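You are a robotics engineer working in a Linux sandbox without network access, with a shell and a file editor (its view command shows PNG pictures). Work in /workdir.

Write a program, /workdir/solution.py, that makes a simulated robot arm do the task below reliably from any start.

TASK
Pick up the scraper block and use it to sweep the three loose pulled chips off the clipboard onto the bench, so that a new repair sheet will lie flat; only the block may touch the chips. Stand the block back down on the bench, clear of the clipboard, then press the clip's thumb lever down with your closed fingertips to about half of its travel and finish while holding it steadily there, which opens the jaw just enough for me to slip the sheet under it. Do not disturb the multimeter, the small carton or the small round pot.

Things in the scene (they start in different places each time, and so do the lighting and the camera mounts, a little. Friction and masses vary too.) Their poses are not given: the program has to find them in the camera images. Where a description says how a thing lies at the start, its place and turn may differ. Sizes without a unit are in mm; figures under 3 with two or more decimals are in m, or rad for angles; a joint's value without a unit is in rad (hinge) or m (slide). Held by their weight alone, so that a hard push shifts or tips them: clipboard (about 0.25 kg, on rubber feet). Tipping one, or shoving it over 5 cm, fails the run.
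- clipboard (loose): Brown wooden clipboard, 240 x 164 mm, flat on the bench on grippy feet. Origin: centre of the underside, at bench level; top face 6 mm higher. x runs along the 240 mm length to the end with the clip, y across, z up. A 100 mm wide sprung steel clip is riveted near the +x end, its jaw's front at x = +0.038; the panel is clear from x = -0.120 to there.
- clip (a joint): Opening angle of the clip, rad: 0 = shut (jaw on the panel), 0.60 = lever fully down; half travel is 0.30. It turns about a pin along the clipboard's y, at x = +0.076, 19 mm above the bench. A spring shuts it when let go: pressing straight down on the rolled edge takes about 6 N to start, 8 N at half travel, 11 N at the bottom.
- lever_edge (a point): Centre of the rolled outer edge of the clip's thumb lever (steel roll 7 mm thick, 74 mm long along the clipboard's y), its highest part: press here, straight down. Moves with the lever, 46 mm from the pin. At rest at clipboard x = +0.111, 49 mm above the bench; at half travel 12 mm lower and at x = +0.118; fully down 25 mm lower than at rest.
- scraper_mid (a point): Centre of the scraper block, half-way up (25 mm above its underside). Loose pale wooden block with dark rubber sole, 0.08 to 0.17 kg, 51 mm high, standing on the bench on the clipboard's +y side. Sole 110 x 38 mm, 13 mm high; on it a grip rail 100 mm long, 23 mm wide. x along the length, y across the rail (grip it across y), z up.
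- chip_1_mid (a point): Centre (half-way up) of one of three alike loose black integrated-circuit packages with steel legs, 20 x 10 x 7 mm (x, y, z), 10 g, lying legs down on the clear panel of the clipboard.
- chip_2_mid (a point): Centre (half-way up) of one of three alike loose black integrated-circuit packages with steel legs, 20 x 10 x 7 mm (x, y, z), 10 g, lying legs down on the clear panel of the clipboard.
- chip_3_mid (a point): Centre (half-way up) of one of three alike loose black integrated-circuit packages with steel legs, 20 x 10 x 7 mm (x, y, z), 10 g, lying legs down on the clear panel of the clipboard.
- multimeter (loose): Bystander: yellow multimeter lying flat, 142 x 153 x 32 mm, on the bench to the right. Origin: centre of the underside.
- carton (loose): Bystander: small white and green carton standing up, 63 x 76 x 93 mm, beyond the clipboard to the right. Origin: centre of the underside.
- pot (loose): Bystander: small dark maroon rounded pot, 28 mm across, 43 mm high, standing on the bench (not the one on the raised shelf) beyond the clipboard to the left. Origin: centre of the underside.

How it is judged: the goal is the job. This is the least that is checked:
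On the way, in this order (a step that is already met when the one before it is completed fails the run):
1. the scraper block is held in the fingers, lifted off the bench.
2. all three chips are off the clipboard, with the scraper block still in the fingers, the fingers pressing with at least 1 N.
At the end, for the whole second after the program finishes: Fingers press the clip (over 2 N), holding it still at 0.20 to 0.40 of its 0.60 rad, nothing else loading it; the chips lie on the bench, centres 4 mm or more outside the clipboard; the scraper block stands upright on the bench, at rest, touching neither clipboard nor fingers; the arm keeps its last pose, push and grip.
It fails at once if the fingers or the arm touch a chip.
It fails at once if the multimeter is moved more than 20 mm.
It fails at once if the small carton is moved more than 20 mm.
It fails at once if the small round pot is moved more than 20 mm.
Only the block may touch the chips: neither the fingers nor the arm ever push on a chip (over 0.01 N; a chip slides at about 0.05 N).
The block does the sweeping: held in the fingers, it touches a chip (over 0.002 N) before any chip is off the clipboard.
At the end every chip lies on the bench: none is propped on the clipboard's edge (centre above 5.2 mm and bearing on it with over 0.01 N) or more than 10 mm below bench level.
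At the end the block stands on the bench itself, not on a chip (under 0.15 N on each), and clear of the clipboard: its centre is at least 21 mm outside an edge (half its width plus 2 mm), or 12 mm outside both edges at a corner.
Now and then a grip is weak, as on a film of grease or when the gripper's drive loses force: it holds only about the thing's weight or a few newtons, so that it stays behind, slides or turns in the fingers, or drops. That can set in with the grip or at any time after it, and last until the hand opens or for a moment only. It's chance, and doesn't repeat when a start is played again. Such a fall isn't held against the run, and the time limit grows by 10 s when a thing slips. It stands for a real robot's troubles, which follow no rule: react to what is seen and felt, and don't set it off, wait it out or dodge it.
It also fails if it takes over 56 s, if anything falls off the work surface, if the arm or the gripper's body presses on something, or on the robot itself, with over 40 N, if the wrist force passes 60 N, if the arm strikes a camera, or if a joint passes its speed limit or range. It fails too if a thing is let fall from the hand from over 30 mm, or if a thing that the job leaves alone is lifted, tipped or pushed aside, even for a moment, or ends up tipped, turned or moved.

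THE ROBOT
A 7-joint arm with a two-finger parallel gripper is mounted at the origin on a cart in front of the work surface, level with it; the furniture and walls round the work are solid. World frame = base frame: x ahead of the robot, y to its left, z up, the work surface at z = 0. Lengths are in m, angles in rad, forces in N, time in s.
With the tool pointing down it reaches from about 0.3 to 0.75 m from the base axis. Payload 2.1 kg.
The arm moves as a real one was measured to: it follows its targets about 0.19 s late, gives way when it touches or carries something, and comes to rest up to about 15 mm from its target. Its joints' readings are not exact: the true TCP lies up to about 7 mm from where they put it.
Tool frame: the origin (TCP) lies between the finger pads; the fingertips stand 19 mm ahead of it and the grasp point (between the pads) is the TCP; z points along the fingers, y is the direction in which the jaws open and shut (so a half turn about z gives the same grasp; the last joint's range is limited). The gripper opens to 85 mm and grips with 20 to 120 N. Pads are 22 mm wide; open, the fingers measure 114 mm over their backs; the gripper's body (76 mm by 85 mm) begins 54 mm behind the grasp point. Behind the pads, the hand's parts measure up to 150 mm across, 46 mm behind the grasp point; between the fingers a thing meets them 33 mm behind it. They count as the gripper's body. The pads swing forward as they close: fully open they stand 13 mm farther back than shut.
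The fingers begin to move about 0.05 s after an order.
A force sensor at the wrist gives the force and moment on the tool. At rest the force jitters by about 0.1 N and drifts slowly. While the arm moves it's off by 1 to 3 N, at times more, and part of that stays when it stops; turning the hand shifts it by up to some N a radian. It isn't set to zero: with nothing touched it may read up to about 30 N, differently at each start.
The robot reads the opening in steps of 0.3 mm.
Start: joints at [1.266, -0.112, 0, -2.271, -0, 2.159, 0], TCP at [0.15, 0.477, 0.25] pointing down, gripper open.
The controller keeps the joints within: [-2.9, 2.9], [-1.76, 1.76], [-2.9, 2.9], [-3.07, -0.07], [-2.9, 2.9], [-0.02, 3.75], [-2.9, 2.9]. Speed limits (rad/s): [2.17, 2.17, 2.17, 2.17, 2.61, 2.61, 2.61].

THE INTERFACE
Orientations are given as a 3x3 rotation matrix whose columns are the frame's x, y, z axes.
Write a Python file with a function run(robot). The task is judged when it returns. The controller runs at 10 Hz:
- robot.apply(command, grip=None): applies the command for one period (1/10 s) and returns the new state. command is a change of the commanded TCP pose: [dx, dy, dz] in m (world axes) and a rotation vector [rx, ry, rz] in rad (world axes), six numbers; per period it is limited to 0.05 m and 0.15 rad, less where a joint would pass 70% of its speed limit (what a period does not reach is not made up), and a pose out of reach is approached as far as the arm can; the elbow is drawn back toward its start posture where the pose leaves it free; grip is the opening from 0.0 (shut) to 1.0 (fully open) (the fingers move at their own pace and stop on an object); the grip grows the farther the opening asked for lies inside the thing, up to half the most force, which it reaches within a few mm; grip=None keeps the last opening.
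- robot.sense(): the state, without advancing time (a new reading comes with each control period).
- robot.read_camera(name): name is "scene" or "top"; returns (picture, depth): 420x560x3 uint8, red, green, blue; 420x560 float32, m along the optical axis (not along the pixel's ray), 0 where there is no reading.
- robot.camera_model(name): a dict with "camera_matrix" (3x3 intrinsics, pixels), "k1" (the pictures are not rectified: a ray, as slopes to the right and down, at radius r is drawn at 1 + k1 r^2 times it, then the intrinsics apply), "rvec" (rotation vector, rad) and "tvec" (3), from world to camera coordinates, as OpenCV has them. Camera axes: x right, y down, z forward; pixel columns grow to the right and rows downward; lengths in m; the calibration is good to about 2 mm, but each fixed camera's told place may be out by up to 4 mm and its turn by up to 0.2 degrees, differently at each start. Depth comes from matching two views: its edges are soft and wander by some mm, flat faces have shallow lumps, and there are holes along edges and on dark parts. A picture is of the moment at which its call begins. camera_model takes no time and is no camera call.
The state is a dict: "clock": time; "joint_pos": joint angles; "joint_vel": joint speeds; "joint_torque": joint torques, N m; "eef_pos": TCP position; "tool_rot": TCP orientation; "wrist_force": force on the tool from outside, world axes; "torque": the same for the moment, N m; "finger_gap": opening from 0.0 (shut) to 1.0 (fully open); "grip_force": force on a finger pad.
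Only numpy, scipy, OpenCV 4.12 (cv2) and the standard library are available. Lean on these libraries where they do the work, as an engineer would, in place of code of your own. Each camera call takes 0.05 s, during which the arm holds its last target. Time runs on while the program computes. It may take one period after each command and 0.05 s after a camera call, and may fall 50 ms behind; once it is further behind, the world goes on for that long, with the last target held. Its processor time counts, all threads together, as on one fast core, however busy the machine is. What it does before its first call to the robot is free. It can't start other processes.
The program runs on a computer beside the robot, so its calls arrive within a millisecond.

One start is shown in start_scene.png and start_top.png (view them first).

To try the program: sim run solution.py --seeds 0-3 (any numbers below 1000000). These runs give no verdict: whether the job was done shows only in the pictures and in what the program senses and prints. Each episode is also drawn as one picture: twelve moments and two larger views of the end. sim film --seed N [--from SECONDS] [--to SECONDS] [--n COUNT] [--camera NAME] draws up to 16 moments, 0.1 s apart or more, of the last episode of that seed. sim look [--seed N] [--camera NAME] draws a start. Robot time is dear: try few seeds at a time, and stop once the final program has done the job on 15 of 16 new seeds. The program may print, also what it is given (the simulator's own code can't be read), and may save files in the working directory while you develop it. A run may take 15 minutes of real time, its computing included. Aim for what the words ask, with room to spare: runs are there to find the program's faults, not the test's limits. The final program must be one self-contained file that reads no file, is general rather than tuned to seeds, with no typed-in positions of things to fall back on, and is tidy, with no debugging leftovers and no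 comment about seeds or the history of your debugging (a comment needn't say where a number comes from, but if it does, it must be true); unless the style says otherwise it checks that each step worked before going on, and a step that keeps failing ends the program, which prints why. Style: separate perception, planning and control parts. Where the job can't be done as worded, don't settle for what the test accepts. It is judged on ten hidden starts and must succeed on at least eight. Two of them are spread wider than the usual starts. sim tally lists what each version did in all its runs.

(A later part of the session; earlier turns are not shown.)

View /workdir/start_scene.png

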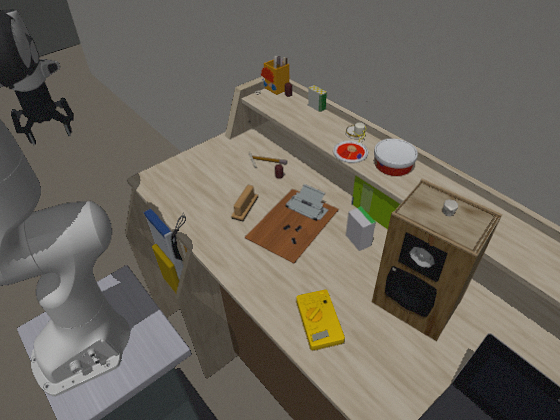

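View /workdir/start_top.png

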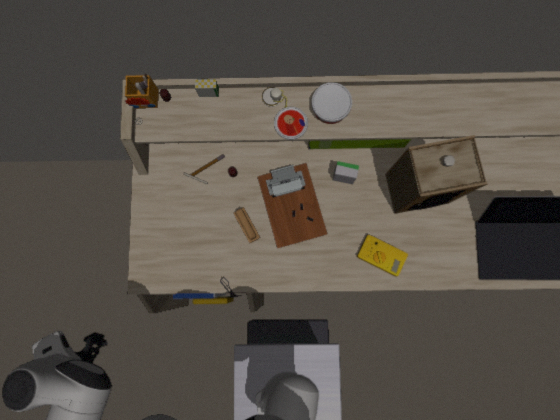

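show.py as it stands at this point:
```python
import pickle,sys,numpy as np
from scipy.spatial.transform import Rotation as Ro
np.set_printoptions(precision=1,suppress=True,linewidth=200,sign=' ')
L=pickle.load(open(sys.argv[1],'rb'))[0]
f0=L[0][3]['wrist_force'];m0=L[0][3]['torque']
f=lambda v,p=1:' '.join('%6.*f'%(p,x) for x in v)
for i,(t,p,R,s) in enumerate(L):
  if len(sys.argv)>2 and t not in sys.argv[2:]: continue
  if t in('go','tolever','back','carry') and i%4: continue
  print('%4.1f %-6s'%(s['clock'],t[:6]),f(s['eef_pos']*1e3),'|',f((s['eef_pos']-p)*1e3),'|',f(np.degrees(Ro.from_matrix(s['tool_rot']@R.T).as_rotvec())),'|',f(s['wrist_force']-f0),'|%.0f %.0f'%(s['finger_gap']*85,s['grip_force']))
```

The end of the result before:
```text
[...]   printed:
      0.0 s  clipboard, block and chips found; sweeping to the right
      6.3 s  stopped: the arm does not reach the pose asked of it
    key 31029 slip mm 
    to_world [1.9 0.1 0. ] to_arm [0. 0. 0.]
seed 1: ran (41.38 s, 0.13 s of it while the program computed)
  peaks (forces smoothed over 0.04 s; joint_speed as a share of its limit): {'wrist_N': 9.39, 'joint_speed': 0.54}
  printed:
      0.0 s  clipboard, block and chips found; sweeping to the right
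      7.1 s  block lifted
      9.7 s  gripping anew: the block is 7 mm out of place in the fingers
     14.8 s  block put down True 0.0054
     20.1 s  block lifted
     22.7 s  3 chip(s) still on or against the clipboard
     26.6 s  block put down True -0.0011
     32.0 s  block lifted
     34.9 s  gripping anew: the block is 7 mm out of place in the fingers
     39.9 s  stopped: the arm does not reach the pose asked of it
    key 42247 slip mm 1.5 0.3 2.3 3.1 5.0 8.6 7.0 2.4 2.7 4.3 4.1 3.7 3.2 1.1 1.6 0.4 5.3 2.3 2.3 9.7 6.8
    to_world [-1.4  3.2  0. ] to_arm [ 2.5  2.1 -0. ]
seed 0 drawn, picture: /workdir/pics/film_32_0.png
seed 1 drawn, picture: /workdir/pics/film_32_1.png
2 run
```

```bash
cd /workdir; cat > show.py <<'E'
import pickle,sys,numpy as np
from scipy.spatial.transform import Rotation as Ro
L=pickle.load(open(f'data/r{sys.argv[1]}.pkl','rb'))[0]
f0=L[0][3]['wrist_force'];a,b=float(sys.argv[2]),float(sys.argv[3])
f=lambda v,p=1,w=5:' '.join('%*.*f'%(w,p,x) for x in v)
for i,(t,p,R,s,c) in enumerate(L):
  if not a<=s['clock']<=b: continue
  print('%4.1f %-15s'%(s['clock'],t[:15]),f(s['eef_pos']*1e3),'|e',f((s['eef_pos']-p)*1e3),'|',f(np.degrees(Ro.from_matrix(s['tool_rot']@R.T).as_rotvec()),1,4),'|c',f((c-s['eef_pos'])*1e3,0,3),'|F',f(s['wrist_force']-f0,1,4),'|%.0f %.0f'%(s['finger_gap']*85,s['grip_force']))
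E
python3 show.py 31029 2 8; echo; python3 show.py 42247 3 15
```

```text
 2.1 move<pick_up<cl 439.8 258.5 171.2 |e   6.0  -4.9   7.4 |  0.9 -0.8 -0.6 |c  49 -24 -21 |F  1.7 -0.5  0.7 |60 0
 2.2 move<pick_up<cl 462.8 240.9 165.9 |e   5.5  -4.8   9.4 |  1.0 -0.8 -0.7 |c  47 -23 -23 |F  0.5 -0.7 -0.2 |60 0
 2.3 move<pick_up<cl 484.5 223.5 158.6 |e   4.7  -5.2   9.0 |  0.9 -0.8 -0.6 |c  46 -21 -22 |F  2.1 -0.4  1.2 |60 0
 2.4 move<pick_up<cl 504.9 207.2 150.8 |e   3.8  -5.4   7.8 |  0.7 -0.7 -0.5 |c  41 -20 -21 |F  1.0 -0.8 -0.4 |60 0
 2.5 move<pick_up<cl 523.8 192.1 143.4 |e   2.9  -5.6   6.5 |  0.5 -0.7 -0.5 |c  32 -20 -21 |F  1.4 -1.0 -0.5 |60 0
 2.6 move<pick_up<cl 540.6 177.7 135.6 |e   1.6  -6.4   4.3 |  0.2 -0.7 -0.4 |c  27 -16 -18 |F  1.6 -1.2  0.7 |60 0
 2.7 move<pick_up<cl 554.4 164.2 127.8 |e  -0.6  -7.7   1.4 | -0.1 -0.4 -0.3 |c  25 -11 -14 |F  1.7 -1.3 -0.4 |60 0
 2.8 move<pick_up<cl 566.9 152.9 121.6 |e  -1.9  -8.7  -0.6 | -0.4 -0.2 -0.3 |c  21  -6 -10 |F  2.5 -0.4 -1.3 |60 0
 2.9 move<pick_up<cl 578.0 144.4 117.3 |e  -1.9  -8.8  -1.4 | -0.5 -0.2 -0.2 |c  16  -1  -7 |F  1.8 -2.2 -0.0 |60 0
 3.0 move<pick_up<cl 586.8 138.9 114.5 |e  -1.4  -8.0  -1.6 | -0.5 -0.2  0.0 |c   9   4  -4 |F  1.7 -1.6  0.2 |60 0
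 3.1 settle<pick_up< 592.6 136.5 112.8 |e  -0.8  -6.5  -1.7 | -0.4 -0.1  0.5 |c   3   8  -2 |F  2.1 -1.7  0.3 |60 0
 3.2 settle<pick_up< 595.3 137.2 111.9 |e   0.1  -4.4  -2.1 | -0.2 -0.1  0.7 |c  -0   8  -1 |F  1.5 -1.6 -0.6 |60 0
 3.3 settle<pick_up< 595.9 139.5 111.5 |e   0.8  -2.1  -2.5 |  0.1 -0.0  0.6 |c  -1   7   2 |F  1.7 -1.3 -0.1 |60 0
 3.4 settle<pick_up< 596.3 142.1 111.9 |e   1.1   0.4  -2.1 |  0.3 -0.1  0.0 |c   0   5   7 |F  1.2 -1.8 -0.4 |60 0
 3.5 settle<pick_up< 597.7 144.6 113.3 |e   2.6   3.0  -0.7 |  0.5 -0.2 -0.3 |c  -1   1  11 |F  1.1 -1.1  0.0 |60 0
 3.6 settle<pick_up< 599.9 146.2 115.8 |e   4.8   4.5   1.8 |  0.6 -0.5 -0.2 |c  -9  -5   7 |F  1.8 -1.5 -0.2 |60 0
 3.7 settle<pick_up< 600.0 145.2 117.7 |e   4.9   3.6   3.7 |  0.4 -0.5  0.1 |c -13  -6   0 |F  1.2 -1.3 -0.1 |60 0
 3.8 settle<pick_up< 598.6 143.2 117.7 |e   3.4   1.6   3.7 |  0.2 -0.2  0.2 |c -15  -5  -4 |F  1.6 -1.3  0.6 |60 0
 3.9 settle<pick_up< 596.1 141.2 115.3 |e   1.0  -0.5   1.3 |  0.0  0.3  0.2 |c  -8  -2   1 |F  1.7 -1.4 -0.0 |60 0
 4.0 settle<pick_up< 594.2 139.9 113.2 |e  -0.9  -1.8  -0.8 | -0.1  0.5  0.1 |c   1   1   6 |F  0.9 -1.3 -0.6 |60 0
 4.1 settle<pick_up< 595.3 139.9 113.6 |e   0.2  -1.8  -0.4 | -0.1  0.3  0.0 |c   1   2   6 |F  1.4 -1.4  0.3 |60 0
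 4.2 move<pick_up<cl 597.2 140.7 115.1 |e   2.1  -1.0   1.1 | -0.0 -0.2  0.0 |c  -4   1  -5 |F  1.6 -2.0  0.2 |60 0
 4.3 move<pick_up<cl 596.7 141.7 114.8 |e   1.6   0.0   0.8 |  0.1 -0.1 -0.0 |c  -9   0 -22 |F  2.1 -1.6  1.0 |60 0
 4.4 move<pick_up<cl 592.8 142.2 110.0 |e  -2.3   0.6  -2.1 |  0.2  0.5 -0.1 |c  -5   1 -25 |F  1.1 -1.3  0.2 |60 0
 4.5 move<pick_up<cl 589.1 142.3 100.4 |e  -6.1   0.6  -6.4 |  0.2  1.0 -0.1 |c  -0   1 -24 |F  1.7 -0.9 -0.4 |60 0
 4.6 move<pick_up<cl 587.7 142.4  89.6 |e  -7.4   0.8  -9.3 |  0.2  1.1 -0.1 |c   1   0 -24 |F  1.7 -0.4 -0.7 |60 0
 4.7 move<pick_up<cl 587.6 142.5  79.0 |e  -7.6   0.8 -10.4 |  0.2  1.1 -0.1 |c   1  -0 -23 |F  1.7 -1.8 -0.3 |60 0
 4.8 move<pick_up<cl 587.7 142.1  68.7 |e  -7.5   0.5 -10.3 |  0.2  1.1 -0.1 |c   1  -1 -22 |F  1.1 -1.8  0.1 |60 0
 4.9 move<pick_up<cl 587.7 141.6  58.8 |e  -7.5  -0.1  -9.9 |  0.2  1.1 -0.2 |c   3   0 -18 |F  1.7 -1.8 -0.4 |60 0
 5.0 move<pick_up<cl 588.1 141.1  50.0 |e  -7.1  -0.5  -9.1 |  0.2  1.0 -0.2 |c   6   2 -12 |F  1.5 -1.4 -0.2 |60 0
 5.1 move<pick_up<cl 589.0 141.2  43.8 |e  -6.1  -0.4  -7.5 |  0.3  0.7 -0.3 |c   9   2  -4 |F  1.4 -1.8 -0.9 |60 0
 5.2 settle<pick_up< 590.5 141.5  41.0 |e  -4.6  -0.2  -5.0 |  0.2  0.4 -0.1 |c  12   2   4 |F  0.5 -1.8 -1.4 |60 0
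 5.3 settle<pick_up< 593.8 141.7  42.4 |e  -1.4   0.1  -1.6 | -0.0 -0.1  0.4 |c  14   3   8 |F  1.3 -1.9 -0.2 |60 0
 5.4 settle<pick_up< 599.0 142.8  46.2 |e   3.8   1.1   2.2 | -0.1 -0.7  0.7 |c   1   1   1 |F  1.4 -1.0  0.5 |60 0
 5.5 settle<pick_up< 602.3 143.8  48.9 |e   7.2   2.1   4.9 |  0.0 -1.1  0.5 |c -11  -2  -8 |F  1.8 -1.3  1.0 |60 0
 5.6 settle<pick_up< 600.1 143.6  47.6 |e   4.9   2.0   3.6 |  0.0 -0.6  0.1 |c -13  -3 -13 |F  1.6 -1.1  1.0 |60 0
 5.7 settle<pick_up< 596.0 142.5  43.9 |e   0.9   0.8  -0.1 |  0.0  0.2 -0.3 |c -13  -3 -12 |F  1.7 -0.9  0.4 |60 0
 5.8 settle<pick_up< 592.1 140.7  38.8 |e  -3.1  -1.0  -5.2 |  0.0  0.8 -0.5 |c  -8  -2  -4 |F  1.5 -1.9 -0.0 |60 0
 5.9 settle<pick_up< 589.0 139.2  35.5 |e  -6.2  -2.5  -8.5 | -0.0  1.3 -0.6 |c   4   1   7 |F  0.8 -1.7 -0.6 |60 0
 6.0 settle<pick_up< 589.9 138.9  36.0 |e  -5.3  -2.8  -8.0 | -0.2  1.0 -0.2 |c  10   4  14 |F  1.5 -1.4 -0.4 |60 0
 6.1 settle<pick_up< 594.4 140.3  39.8 |e  -0.7  -1.3  -4.2 | -0.2  0.1  0.3 |c  11   5  16 |F  1.6 -1.3 -0.4 |60 0
 6.2 settle<pick_up< 599.7 143.0  45.9 |e   4.5   1.4   1.9 | -0.1 -0.8  0.6 |c   5   3  13 |F  1.1 -1.1  0.4 |60 0
 6.3 settle<pick_up< 603.5 145.5  52.0 |e   8.4   3.8   8.0 |  0.2 -1.4  0.7 |c  -8  -2   1 |F  1.1 -1.4  0.9 |60 0

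 3.0 settle<pick_up< 441.1 136.6 112.5 |e   1.2  -3.1  -1.5 | -0.5  0.2 -0.1 |c  -5   5  -6 |F -0.3 -0.3  0.2 |60 0
 3.1 settle<pick_up< 439.8 138.1 110.9 |e  -0.1  -1.5  -3.1 | -0.5  0.4 -0.0 |c  -4   5  -0 |F -1.1 -0.1  0.3 |60 0
 3.2 settle<pick_up< 439.0 140.0 110.6 |e  -0.8   0.4  -3.4 | -0.5  0.4  0.1 |c  -1   4   6 |F -0.6  0.1 -0.3 |60 0
 3.3 settle<pick_up< 439.9 141.6 111.4 |e   0.0   2.0  -2.6 | -0.3  0.2  0.1 |c  -2   1   6 |F -1.0  0.1 -0.3 |60 0
 3.4 move<pick_up<cl 441.1 142.0 113.0 |e   1.2   2.4  -1.0 | -0.1 -0.1  0.0 |c  -4  -1   0 |F -0.6  0.1  0.6 |60 0
 3.5 move<pick_up<cl 441.7 141.1 113.7 |e   1.8   1.4  -0.3 | -0.0 -0.2 -0.1 |c -10  -4 -18 |F -0.7  0.2  0.6 |60 0
 3.6 move<pick_up<cl 438.8 138.5 110.6 |e  -1.1  -1.1  -1.5 | -0.1  0.2 -0.2 |c  -7  -1 -23 |F -0.3 -0.2  0.1 |60 0
 3.7 move<pick_up<cl 434.9 136.3 102.9 |e  -5.0  -3.4  -3.8 | -0.2  0.6 -0.2 |c  -3   2 -25 |F -0.6 -0.1  0.1 |60 0
 3.8 move<pick_up<cl 432.9 135.9  93.7 |e  -7.0  -3.7  -5.2 | -0.3  0.7 -0.1 |c  -1   4 -25 |F -1.0 -0.2 -0.1 |60 0
 3.9 move<pick_up<cl 432.3 136.9  83.9 |e  -7.6  -2.7  -5.5 | -0.3  0.7 -0.1 |c  -0   2 -25 |F -1.7 -0.0 -1.1 |60 0
 4.0 move<pick_up<cl 432.1 138.1  73.7 |e  -7.8  -1.6  -5.3 | -0.2  0.7  0.0 |c   0   1 -24 |F -0.8  0.8 -0.2 |60 0
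 4.1 move<pick_up<cl 431.9 138.4  63.6 |e  -8.0  -1.3  -5.1 | -0.3  0.7  0.0 |c   2   1 -21 |F -0.6  0.3  0.3 |60 0
 4.2 move<pick_up<cl 432.0 137.9  54.3 |e  -7.9  -1.8  -4.8 | -0.3  0.6 -0.0 |c   5   2 -15 |F -0.4 -0.4 -0.5 |60 0
 4.3 move<pick_up<cl 432.5 137.2  47.2 |e  -7.4  -2.4  -4.1 | -0.3  0.4 -0.0 |c   7   3  -8 |F -0.9 -0.4  0.3 |60 0
 4.4 settle<pick_up< 433.6 137.0  43.1 |e  -6.3  -2.7  -2.9 | -0.3  0.2 -0.1 |c  13   7   3 |F -1.1 -0.5 -0.3 |60 0
 4.5 settle<pick_up< 437.2 138.2  43.4 |e  -2.7  -1.4  -0.6 | -0.1 -0.2 -0.1 |c  14   8   8 |F -0.6 -0.2 -0.2 |60 0
 4.6 settle<pick_up< 443.3 140.9  47.0 |e   3.4   1.2   3.0 |  0.2 -0.8 -0.0 |c  -2   2  -4 |F  0.8  0.1  0.4 |60 0
 4.7 settle<pick_up< 446.3 142.3  48.9 |e   6.4   2.6   4.9 |  0.3 -1.0 -0.0 |c -10  -1  -9 |F  0.1  0.2  1.1 |60 0
 4.8 settle<pick_up< 443.8 141.5  46.9 |e   3.9   1.8   2.9 |  0.2 -0.4 -0.1 |c -10  -3  -9 |F -0.7 -0.0  0.6 |60 0
 4.9 settle<pick_up< 441.3 140.4  43.7 |e   1.4   0.7  -0.3 |  0.0  0.1 -0.1 |c -12  -3  -9 |F -0.9 -0.2  0.3 |60 0
 5.0 settle<pick_up< 438.4 139.3  40.2 |e  -1.5  -0.4  -3.8 | -0.1  0.6 -0.1 |c -11  -3  -4 |F -0.7 -0.3  0.4 |60 0
 5.1 settle<pick_up< 434.9 138.3  37.7 |e  -4.9  -1.3  -6.3 | -0.2  1.0 -0.0 |c   0   1   9 |F -0.8 -0.2  0.4 |60 0
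 5.2 settle<pick_up< 434.7 138.7  37.9 |e  -5.2  -1.0  -6.1 | -0.2  0.9  0.0 |c   7   3  13 |F -0.7  0.5 -0.5 |60 0
 5.3 settle<pick_up< 438.3 140.5  41.4 |e  -1.6   0.8  -2.6 |  0.1  0.2  0.1 |c   5   1  10 |F -1.1 -0.3  0.1 |60 0
 5.4 settle<pick_up< 441.5 141.8  45.5 |e   1.6   2.1   1.5 |  0.4 -0.5  0.2 |c   0  -1   6 |F -0.4 -0.1 -0.1 |60 0
 5.5 settle<pick_up< 443.2 141.9  48.2 |e   3.3   2.3   4.2 |  0.5 -0.8  0.2 |c  -9  -4  -1 |F -0.4 -0.0  0.9 |60 0
 5.6 rest<set_fin<pi 442.9 141.0  48.2 |e   3.0   1.3   4.2 |  0.5 -0.7  0.2 |c  -8  -3  -1 |F -0.4  0.3  0.3 |54 0
 5.7 rest<set_fin<pi 441.6 140.0  47.6 |e   1.7   0.3   3.6 |  0.4 -0.4  0.1 |c  -7  -2  -1 |F -0.9  0.1  0.1 |40 0
 5.8 rest<set_fin<pi 441.5 139.4  47.6 |e   1.6  -0.3   3.6 |  0.3 -0.3  0.2 |c  -7  -1  -1 |F  0.1 -1.2  2.0 |25 1
 5.9 rest<set_fin<pi 441.7 138.8  48.3 |e   1.8  -0.9   4.3 |  0.4 -0.3  0.1 |c  -7  -1  -2 |F -0.5 -0.2 -1.2 |22 60
 6.0 rest<set_fin<pi 441.2 138.8  47.9 |e   1.3  -0.9   3.9 |  0.3 -0.2  0.2 |c  -7  -1  -1 |F -0.8 -0.7  2.2 |22 60
 6.2 move<pick_up<cl 441.2 138.8  48.0 |e   0.0  -0.0   0.0 |  0.0  0.0  0.0 |c  -5  -1   7 |F -0.6 -0.4  2.1 |22 60
 6.3 move<pick_up<cl 441.3 138.8  48.1 |e   0.1  -0.0   0.2 |  0.1 -0.0 -0.0 |c  -8  -1   9 |F -1.1 -0.0 -1.2 |22 60
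 6.4 move<pick_up<cl 441.0 139.0  48.5 |e  -0.2   0.2  -1.0 |  0.1  0.1 -0.0 |c -10  -2  12 |F -0.5  0.2 -1.1 |22 60
 6.5 move<pick_up<cl 439.8 139.0  49.9 |e  -1.4   0.2  -3.5 |  0.1  0.3  0.1 |c  -9  -2  16 |F -0.7 -0.0 -1.5 |22 60
 6.6 move<pick_up<cl 439.1 139.1  53.1 |e  -2.1   0.3  -5.3 |  0.0  0.5  0.2 |c  -7  -2  18 |F -0.6 -0.3 -1.3 |22 60
 6.7 move<pick_up<cl 439.4 139.3  57.9 |e  -1.8   0.4  -5.5 |  0.1  0.5  0.4 |c  -7  -2  15 |F -1.0 -0.9 -0.7 |22 60
 6.8 settle<pick_up< 440.3 139.3  63.0 |e  -0.8   0.5  -4.4 |  0.1  0.3  0.4 |c  -6  -2  11 |F -0.9  0.2 -1.9 |22 60
 6.9 settle<pick_up< 441.7 139.4  66.6 |e   0.5   0.6  -2.3 |  0.2 -0.0  0.4 |c  -8  -2   7 |F -1.2 -0.0 -0.9 |22 60
 7.0 settle<pick_up< 442.1 139.2  68.3 |e   0.9   0.4  -0.6 |  0.3 -0.2  0.3 |c -11  -3   5 |F -0.3 -0.1 -0.8 |22 60
 7.1 settle<pick_up< 440.9 138.9  68.2 |e  -0.3   0.1  -0.7 |  0.2 -0.0  0.3 |c  -9  -2   5 |F -1.0  0.2 -0.7 |22 60
 7.3 move<carry_t<sw 439.5 138.7  67.6 |e  -1.7  -0.2  -1.3 |  0.1  0.2  0.2 |c  -6  -4   6 |F -0.8 -0.2 -1.3 |22 60
 7.4 move<carry_t<sw 439.8 137.6  67.6 |e  -1.4  -1.2  -1.3 |  0.1  0.2  0.1 |c  -5  -9   6 |F -1.3  0.2 -1.0 |22 59
 7.5 move<carry_t<sw 440.8 133.9  67.5 |e  -0.8  -2.8  -1.4 | -0.0  0.2 -0.3 |c  -4 -13   7 |F -0.8  0.5 -0.8 |22 59
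 7.6 move<carry_t<sw 443.7 123.8  67.5 |e   0.8  -7.1  -1.7 |  0.1  0.2 -0.4 |c  -6 -13   7 |F -1.0 -0.2 -1.1 |22 59
 7.7 move<carry_t<sw 445.0 116.1  67.3 |e   0.1  -6.1  -2.0 | -0.1  0.2 -0.5 |c  -5 -17   7 |F -1.1 -0.1 -0.2 |22 60
 7.8 move<carry_t<sw 445.6 106.4  67.2 |e  -1.7  -4.7  -2.5 | -0.3  0.4 -0.4 |c   1 -20  10 |F -1.7  1.2 -0.3 |22 60
 8.0 move<carry_t<sw 447.9  87.5  68.1 |e  -2.3 -10.8  -1.9 |  0.2  0.4 -0.3 |c  17 -12  18 |F -1.7 -0.8 -0.8 |22 60
 8.1 move<carry_t<sw 453.9  77.2  71.8 |e   0.7  -7.2   1.3 | -0.2 -0.3 -0.4 |c  10 -17   7 |F -1.4  0.1 -1.0 |22 60
 8.2 move<carry_t<sw 460.1  67.5  76.7 |e   3.7  -2.8   5.9 | -0.3 -0.6 -0.4 |c   2 -21  -5 |F -0.0  0.2 -0.9 |22 60
 8.3 move<carry_t<sw 461.3  49.0  77.1 |e   1.9  -7.4   5.8 |  0.3  0.0 -0.3 |c   3 -14  -5 |F -1.0 -1.1 -0.9 |22 60
 8.4 move<carry_t<sw 460.9  38.3  74.3 |e  -1.3  -5.3   2.7 | -0.3  0.2 -0.4 |c   6 -12  -2 |F -0.7 -0.3 -1.3 |22 60
 8.5 move<carry_t<sw 461.6  29.3  72.3 |e  -3.0  -3.2   0.3 | -0.6  0.3 -0.4 |c   7  -8  -0 |F -1.3 -0.4 -1.7 |22 60
 8.7 move<carry_t<sw 465.0  18.5  71.5 |e  -1.7  -5.2  -0.7 | -0.3  0.2 -0.3 |c   5   2   1 |F -0.5 -0.9 -2.0 |22 60
 8.8 settle<carry_t< 467.1  14.7  71.6 |e  -0.8  -3.2  -0.7 | -0.6  0.0 -0.3 |c   3   6   2 |F -0.3 -0.8 -1.6 |22 60
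 8.9 settle<carry_t< 468.6  13.9  71.9 |e   0.2  -2.1  -0.5 | -0.6 -0.1 -0.2 |c   1   8   2 |F -0.7 -1.0 -1.3 |22 59
 9.0 settle<carry_t< 469.2  15.4  72.1 |e   0.8  -0.5  -0.3 | -0.4 -0.1 -0.1 |c   1   7   1 |F -0.7 -0.5 -1.4 |22 59
 9.1 settle<carry_t< 469.1  17.6  72.2 |e   0.8   1.7  -0.2 | -0.3 -0.1  0.1 |c   1   5   2 |F -0.6 -0.4 -1.5 |22 59
 9.2 settle<carry_t< 469.1  18.8  72.2 |e   0.7   2.9  -0.2 | -0.2 -0.1  0.2 |c   1   3   2 |F -0.5 -0.2 -1.2 |22 59
 9.3 settle<carry_t< 469.1  18.8  72.3 |e   0.8   2.9  -0.1 | -0.1 -0.1  0.2 |c   1   1   3 |F -0.5 -0.1 -1.3 |22 59
 9.4 settle<carry_t< 469.3  17.9  72.3 |e   0.9   2.0  -0.1 | -0.1 -0.1  0.1 |c   1   2   4 |F -1.1 -0.4 -1.3 |22 59
 9.5 settle<carry_t< 469.5  16.7  72.5 |e   1.1   0.8   0.1 | -0.1 -0.1 -0.1 |c  -0   3   4 |F -0.6 -0.3 -1.4 |22 59
 9.6 settle<carry_t< 469.6  15.9  72.5 |e   1.3   0.0   0.1 | -0.0 -0.2 -0.2 |c  -1   4   4 |F -0.7 -0.2 -1.1 |22 59
 9.7 rest<check_g<ca 469.6  15.8  72.6 |e   1.3  -0.1   0.2 |  0.1 -0.2 -0.2 |c  -1   4   4 |F -0.6 -0.3 -1.2 |22 59
 9.9 move<put_dow<cl 469.6  16.3  72.6 |e  -0.0   0.5   0.0 |  0.1 -0.0  0.0 |c   0  -1   7 |F -0.7 -0.4 -1.3 |22 59
10.0 move<put_dow<cl 470.7  15.8  72.8 |e   1.1  -0.0   0.2 | -0.2 -0.2  0.1 |c  -2   1   7 |F -0.8  0.1 -1.9 |22 59
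10.1 move<put_dow<cl 473.9  12.4  73.1 |e   4.5  -4.5   0.3 | -0.8 -0.7  0.1 |c  -6   8   7 |F  0.6 -1.3 -1.3 |22 59
10.2 move<put_dow<cl 475.5  11.1  73.0 |e   6.7  -8.3  -0.1 | -0.9 -0.6  0.1 |c  -9  14   8 |F -0.2 -1.2 -0.4 |22 59
10.3 move<put_dow<cl 475.0  15.2  73.2 |e   7.2  -7.4  -0.5 | -0.6 -0.2  0.1 |c -10  13   9 |F  0.6 -1.8 -0.8 |22 59
10.4 move<put_dow<cl 473.3  23.7  73.9 |e   6.4  -2.3  -0.2 |  0.1  0.1  0.3 |c  -8   7   8 |F -0.0 -0.2 -1.0 |22 60
10.5 lower_u<put_dow 471.1  32.4  75.0 |e   4.8   3.8   0.5 |  1.0  0.2  0.3 |c  -7  -1   4 |F  0.1  0.6 -0.9 |22 60
10.6 lower_u<put_dow 468.7  37.1  75.5 |e   2.7   7.6   0.8 |  1.3  0.1  0.3 |c  -7  -7  -1 |F -0.6  1.3 -0.9 |22 60
10.7 lower_u<put_dow 466.5  36.3  74.2 |e   0.5   6.8   1.0 |  0.9  0.1  0.2 |c  -7  -7  -6 |F -0.6 -0.2 -1.0 |22 60
10.8 lower_u<put_dow 463.4  33.0  71.8 |e  -2.7   3.5   0.1 |  0.7  0.3  0.1 |c  -7  -4 -11 |F -0.5  0.6 -1.2 |22 60
10.9 lower_u<put_dow 459.6  30.8  68.5 |e  -6.4   1.2  -1.7 |  0.6  0.7  0.1 |c   4  -2  -5 |F -1.3 -0.6 -1.3 |22 60
11.0 lower_u<put_dow 459.0  30.1  65.7 |e  -7.1   0.6  -3.0 |  0.5  0.7  0.1 |c   6  -1  -2 |F -0.7 -0.4 -1.0 |22 60
11.1 lower_u<put_dow 460.3  30.0  64.4 |e  -5.7   0.5  -2.8 |  0.4  0.4  0.1 |c   7  -0  -1 |F -1.1 -0.1 -0.7 |22 60
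11.2 lower_u<put_dow 461.7  29.9  64.2 |e  -4.4   0.4  -1.5 |  0.4  0.1  0.1 |c  11   0   1 |F -0.9 -0.2 -1.1 |22 60
11.3 lower_u<put_dow 464.0  30.0  65.2 |e  -2.0   0.5   1.0 |  0.3 -0.3  0.1 |c  13   0   1 |F -0.9  0.1 -1.1 |22 60
11.4 lower_u<put_dow 467.8  30.2  66.9 |e   1.8   0.7   4.2 |  0.3 -0.7  0.1 |c   9   0  -3 |F -0.5 -0.2 -0.6 |22 60
11.5 lower_u<put_dow 470.8  30.4  67.6 |e   4.7   0.8   6.4 |  0.3 -0.9  0.1 |c   5  -0  -6 |F -0.4 -0.2 -0.9 |22 60
11.6 lower_u<put_dow 471.6  30.3  66.4 |e   5.5   0.8   6.7 |  0.3 -0.8  0.1 |c   2  -0  -8 |F -0.5 -0.1 -0.8 |22 60
11.7 lower_u<put_dow 470.7  30.2  63.8 |e   4.7   0.6   5.6 |  0.2 -0.7  0.1 |c   2  -0  -8 |F -1.0 -0.7 -1.2 |22 60
11.8 lower_u<put_dow 469.7  30.0  60.9 |e   3.6   0.5   4.2 |  0.2 -0.5  0.0 |c   2  -0  -7 |F -0.3 -0.0 -1.4 |22 60
11.9 lower_u<put_dow 468.7  29.8  58.0 |e   2.6   0.3   2.8 |  0.1 -0.2  0.0 |c  -1  -0  -8 |F -1.0  0.1 -0.6 |22 60
12.0 lower_u<put_dow 467.4  29.7  55.1 |e   1.4   0.1   1.4 |  0.1  0.0  0.0 |c  -5  -0 -10 |F -0.2 -0.8 -1.0 |22 60
12.1 lower_u<put_dow 466.4  29.6  53.3 |e   0.4   0.1   1.1 |  0.1  0.2  0.0 |c  -8  -1 -12 |F -1.8 -0.4  5.0 |22 60
12.2 rest<set_fin<pu 465.5  29.5  52.5 |e  -0.9  -0.1  -0.8 | -0.0  0.1 -0.0 |c  -7  -1 -11 |F -0.3 -0.1  1.2 |28 0
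12.3 rest<set_fin<pu 462.1  29.2  48.9 |e  -4.4  -0.4  -4.4 | -0.1  0.5 -0.0 |c  -4  -0  -7 |F -0.8 -0.2 -0.0 |43 0
12.4 rest<set_fin<pu 459.9  29.0  46.1 |e  -6.6  -0.6  -7.2 | -0.1  0.7 -0.0 |c  -2  -0  -4 |F -0.8 -0.3 -0.2 |57 0
12.5 rest<set_fin<pu 459.2  28.9  44.9 |e  -7.2  -0.7  -8.4 | -0.1  0.8 -0.0 |c  -1  -0  -3 |F -1.0 -0.1  0.4 |60 0
12.6 rest<set_fin<pu 459.2  28.9  44.7 |e  -7.2  -0.7  -8.6 | -0.1  0.8 -0.0 |c  -1  -0  -3 |F -0.6  0.0  0.4 |60 0
12.7 move<put_dow<cl 459.2  28.9  44.8 |e  -7.2  -0.7  -8.6 | -0.1  0.8 -0.0 |c   4   1  18 |F -0.7 -0.1  0.5 |60 0
12.8 move<put_dow<cl 460.8  29.1  46.8 |e  -5.6  -0.5  -6.5 | -0.1  0.5 -0.0 |c  -4   1  19 |F -1.1 -0.5 -0.2 |60 0
12.9 move<put_dow<cl 463.1  29.7  52.7 |e  -3.3   0.0  -2.6 | -0.0  0.1  0.0 |c  -6  -0  21 |F -0.2 -0.3  0.1 |60 0
13.0 move<put_dow<cl 463.3  30.1  59.7 |e  -3.2   0.5  -0.9 |  0.0  0.1  0.0 |c  -1  -0  26 |F -0.4 -0.9  0.3 |60 0
13.1 move<put_dow<cl 464.6  30.5  68.8 |e  -1.8   0.8   0.4 |  0.1 -0.0  0.1 |c   4  -0  31 |F -1.4  0.7 -0.4 |60 0
13.2 move<put_dow<cl 468.7  30.9  80.6 |e   2.3   1.3   2.7 |  0.2 -0.4  0.0 |c   6  -1  33 |F -0.8  0.6  0.4 |60 0
13.3 move<put_dow<cl 474.6  31.4  94.5 |e   8.1   1.8   6.1 |  0.3 -1.0  0.0 |c  -2  -1  28 |F  0.3  0.7  0.1 |60 0
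13.4 move<put_dow<cl 478.5  31.7 107.8 |e  12.1   2.1   9.1 |  0.4 -1.4  0.0 |c  -7  -2  22 |F -0.4  0.5  0.1 |60 0
13.5 move<put_dow<cl 479.3  31.6 118.5 |e  12.9   2.0  10.3 |  0.4 -1.4  0.1 |c  -8  -2  17 |F -1.1 -0.7  0.6 |60 0
13.6 move<put_dow<cl 478.5  31.2 126.4 |e  12.1   1.6  10.4 |  0.4 -1.5  0.1 |c  -8  -2  10 |F -1.4 -0.4  0.6 |60 0
13.7 settle<put_dow< 477.7  30.8 131.5 |e  11.3   1.2  10.1 |  0.3 -1.4  0.1 |c -12  -3  -1 |F -0.2 -0.5  0.7 |60 0
13.8 settle<put_dow< 476.1  30.4 132.7 |e   9.6   0.7   9.4 |  0.2 -1.1  0.0 |c -15  -3  -7 |F -0.4 -0.4  0.8 |60 0
13.9 settle<put_dow< 472.5  29.9 130.5 |e   6.1   0.3   7.2 |  0.2 -0.6  0.0 |c -16  -2 -11 |F  0.0 -0.7  0.6 |60 0
14.0 settle<put_dow< 467.4  29.4 126.5 |e   1.0  -0.2   3.2 |  0.1  0.1 -0.0 |c -15  -2 -13 |F -0.7  0.2  0.9 |60 0
14.1 settle<put_dow< 462.0  29.1 121.3 |e  -4.4  -0.5  -2.1 |  0.0  0.8 -0.0 |c  -8  -1 -11 |F -0.1 -0.3  0.3 |60 0
14.2 settle<put_dow< 457.8  28.9 116.5 |e  -8.6  -0.7  -6.8 | -0.1  1.5 -0.0 |c   4  -1   0 |F -0.0 -0.5  0.4 |60 0
14.3 settle<put_dow< 458.1  28.9 115.6 |e  -8.3  -0.7  -7.7 | -0.1  1.4  0.0 |c   8  -0   8 |F -1.2 -0.2  0.5 |60 0
14.4 settle<put_dow< 461.6  29.3 117.1 |e  -4.8  -0.4  -6.2 | -0.0  0.7  0.0 |c   9   0  12 |F -1.1 -0.3  0.4 |60 0
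14.5 settle<put_dow< 465.9  29.7 120.4 |e  -0.5   0.0  -2.9 | -0.0  0.0 -0.0 |c   9   0  15 |F -1.3  0.4 -0.6 |60 0
14.6 settle<put_dow< 470.9  30.0 125.6 |e   4.5   0.4   2.3 |  0.1 -0.8 -0.0 |c   1  -0  11 |F -0.9  0.5  0.1 |60 0
14.7 settle<put_dow< 474.5  30.3 130.5 |e   8.1   0.7   7.2 |  0.1 -1.4 -0.0 |c -11  -1  -0 |F -0.1 -0.2  0.9 |60 0
14.8 settle<put_dow< 473.6  30.2 131.3 |e   7.2   0.6   8.0 |  0.1 -1.2 -0.0 |c -16  -2  -8 |F  0.1 -0.5  0.4 |60 0
15.0 move<pick_up<cl 465.8  29.7 126.7 |e  -0.6   0.1   3.3 |  0.0 -0.0 -0.0 |c -16  -2 -11 |F -0.4 -0.4  0.8 |60 0
```

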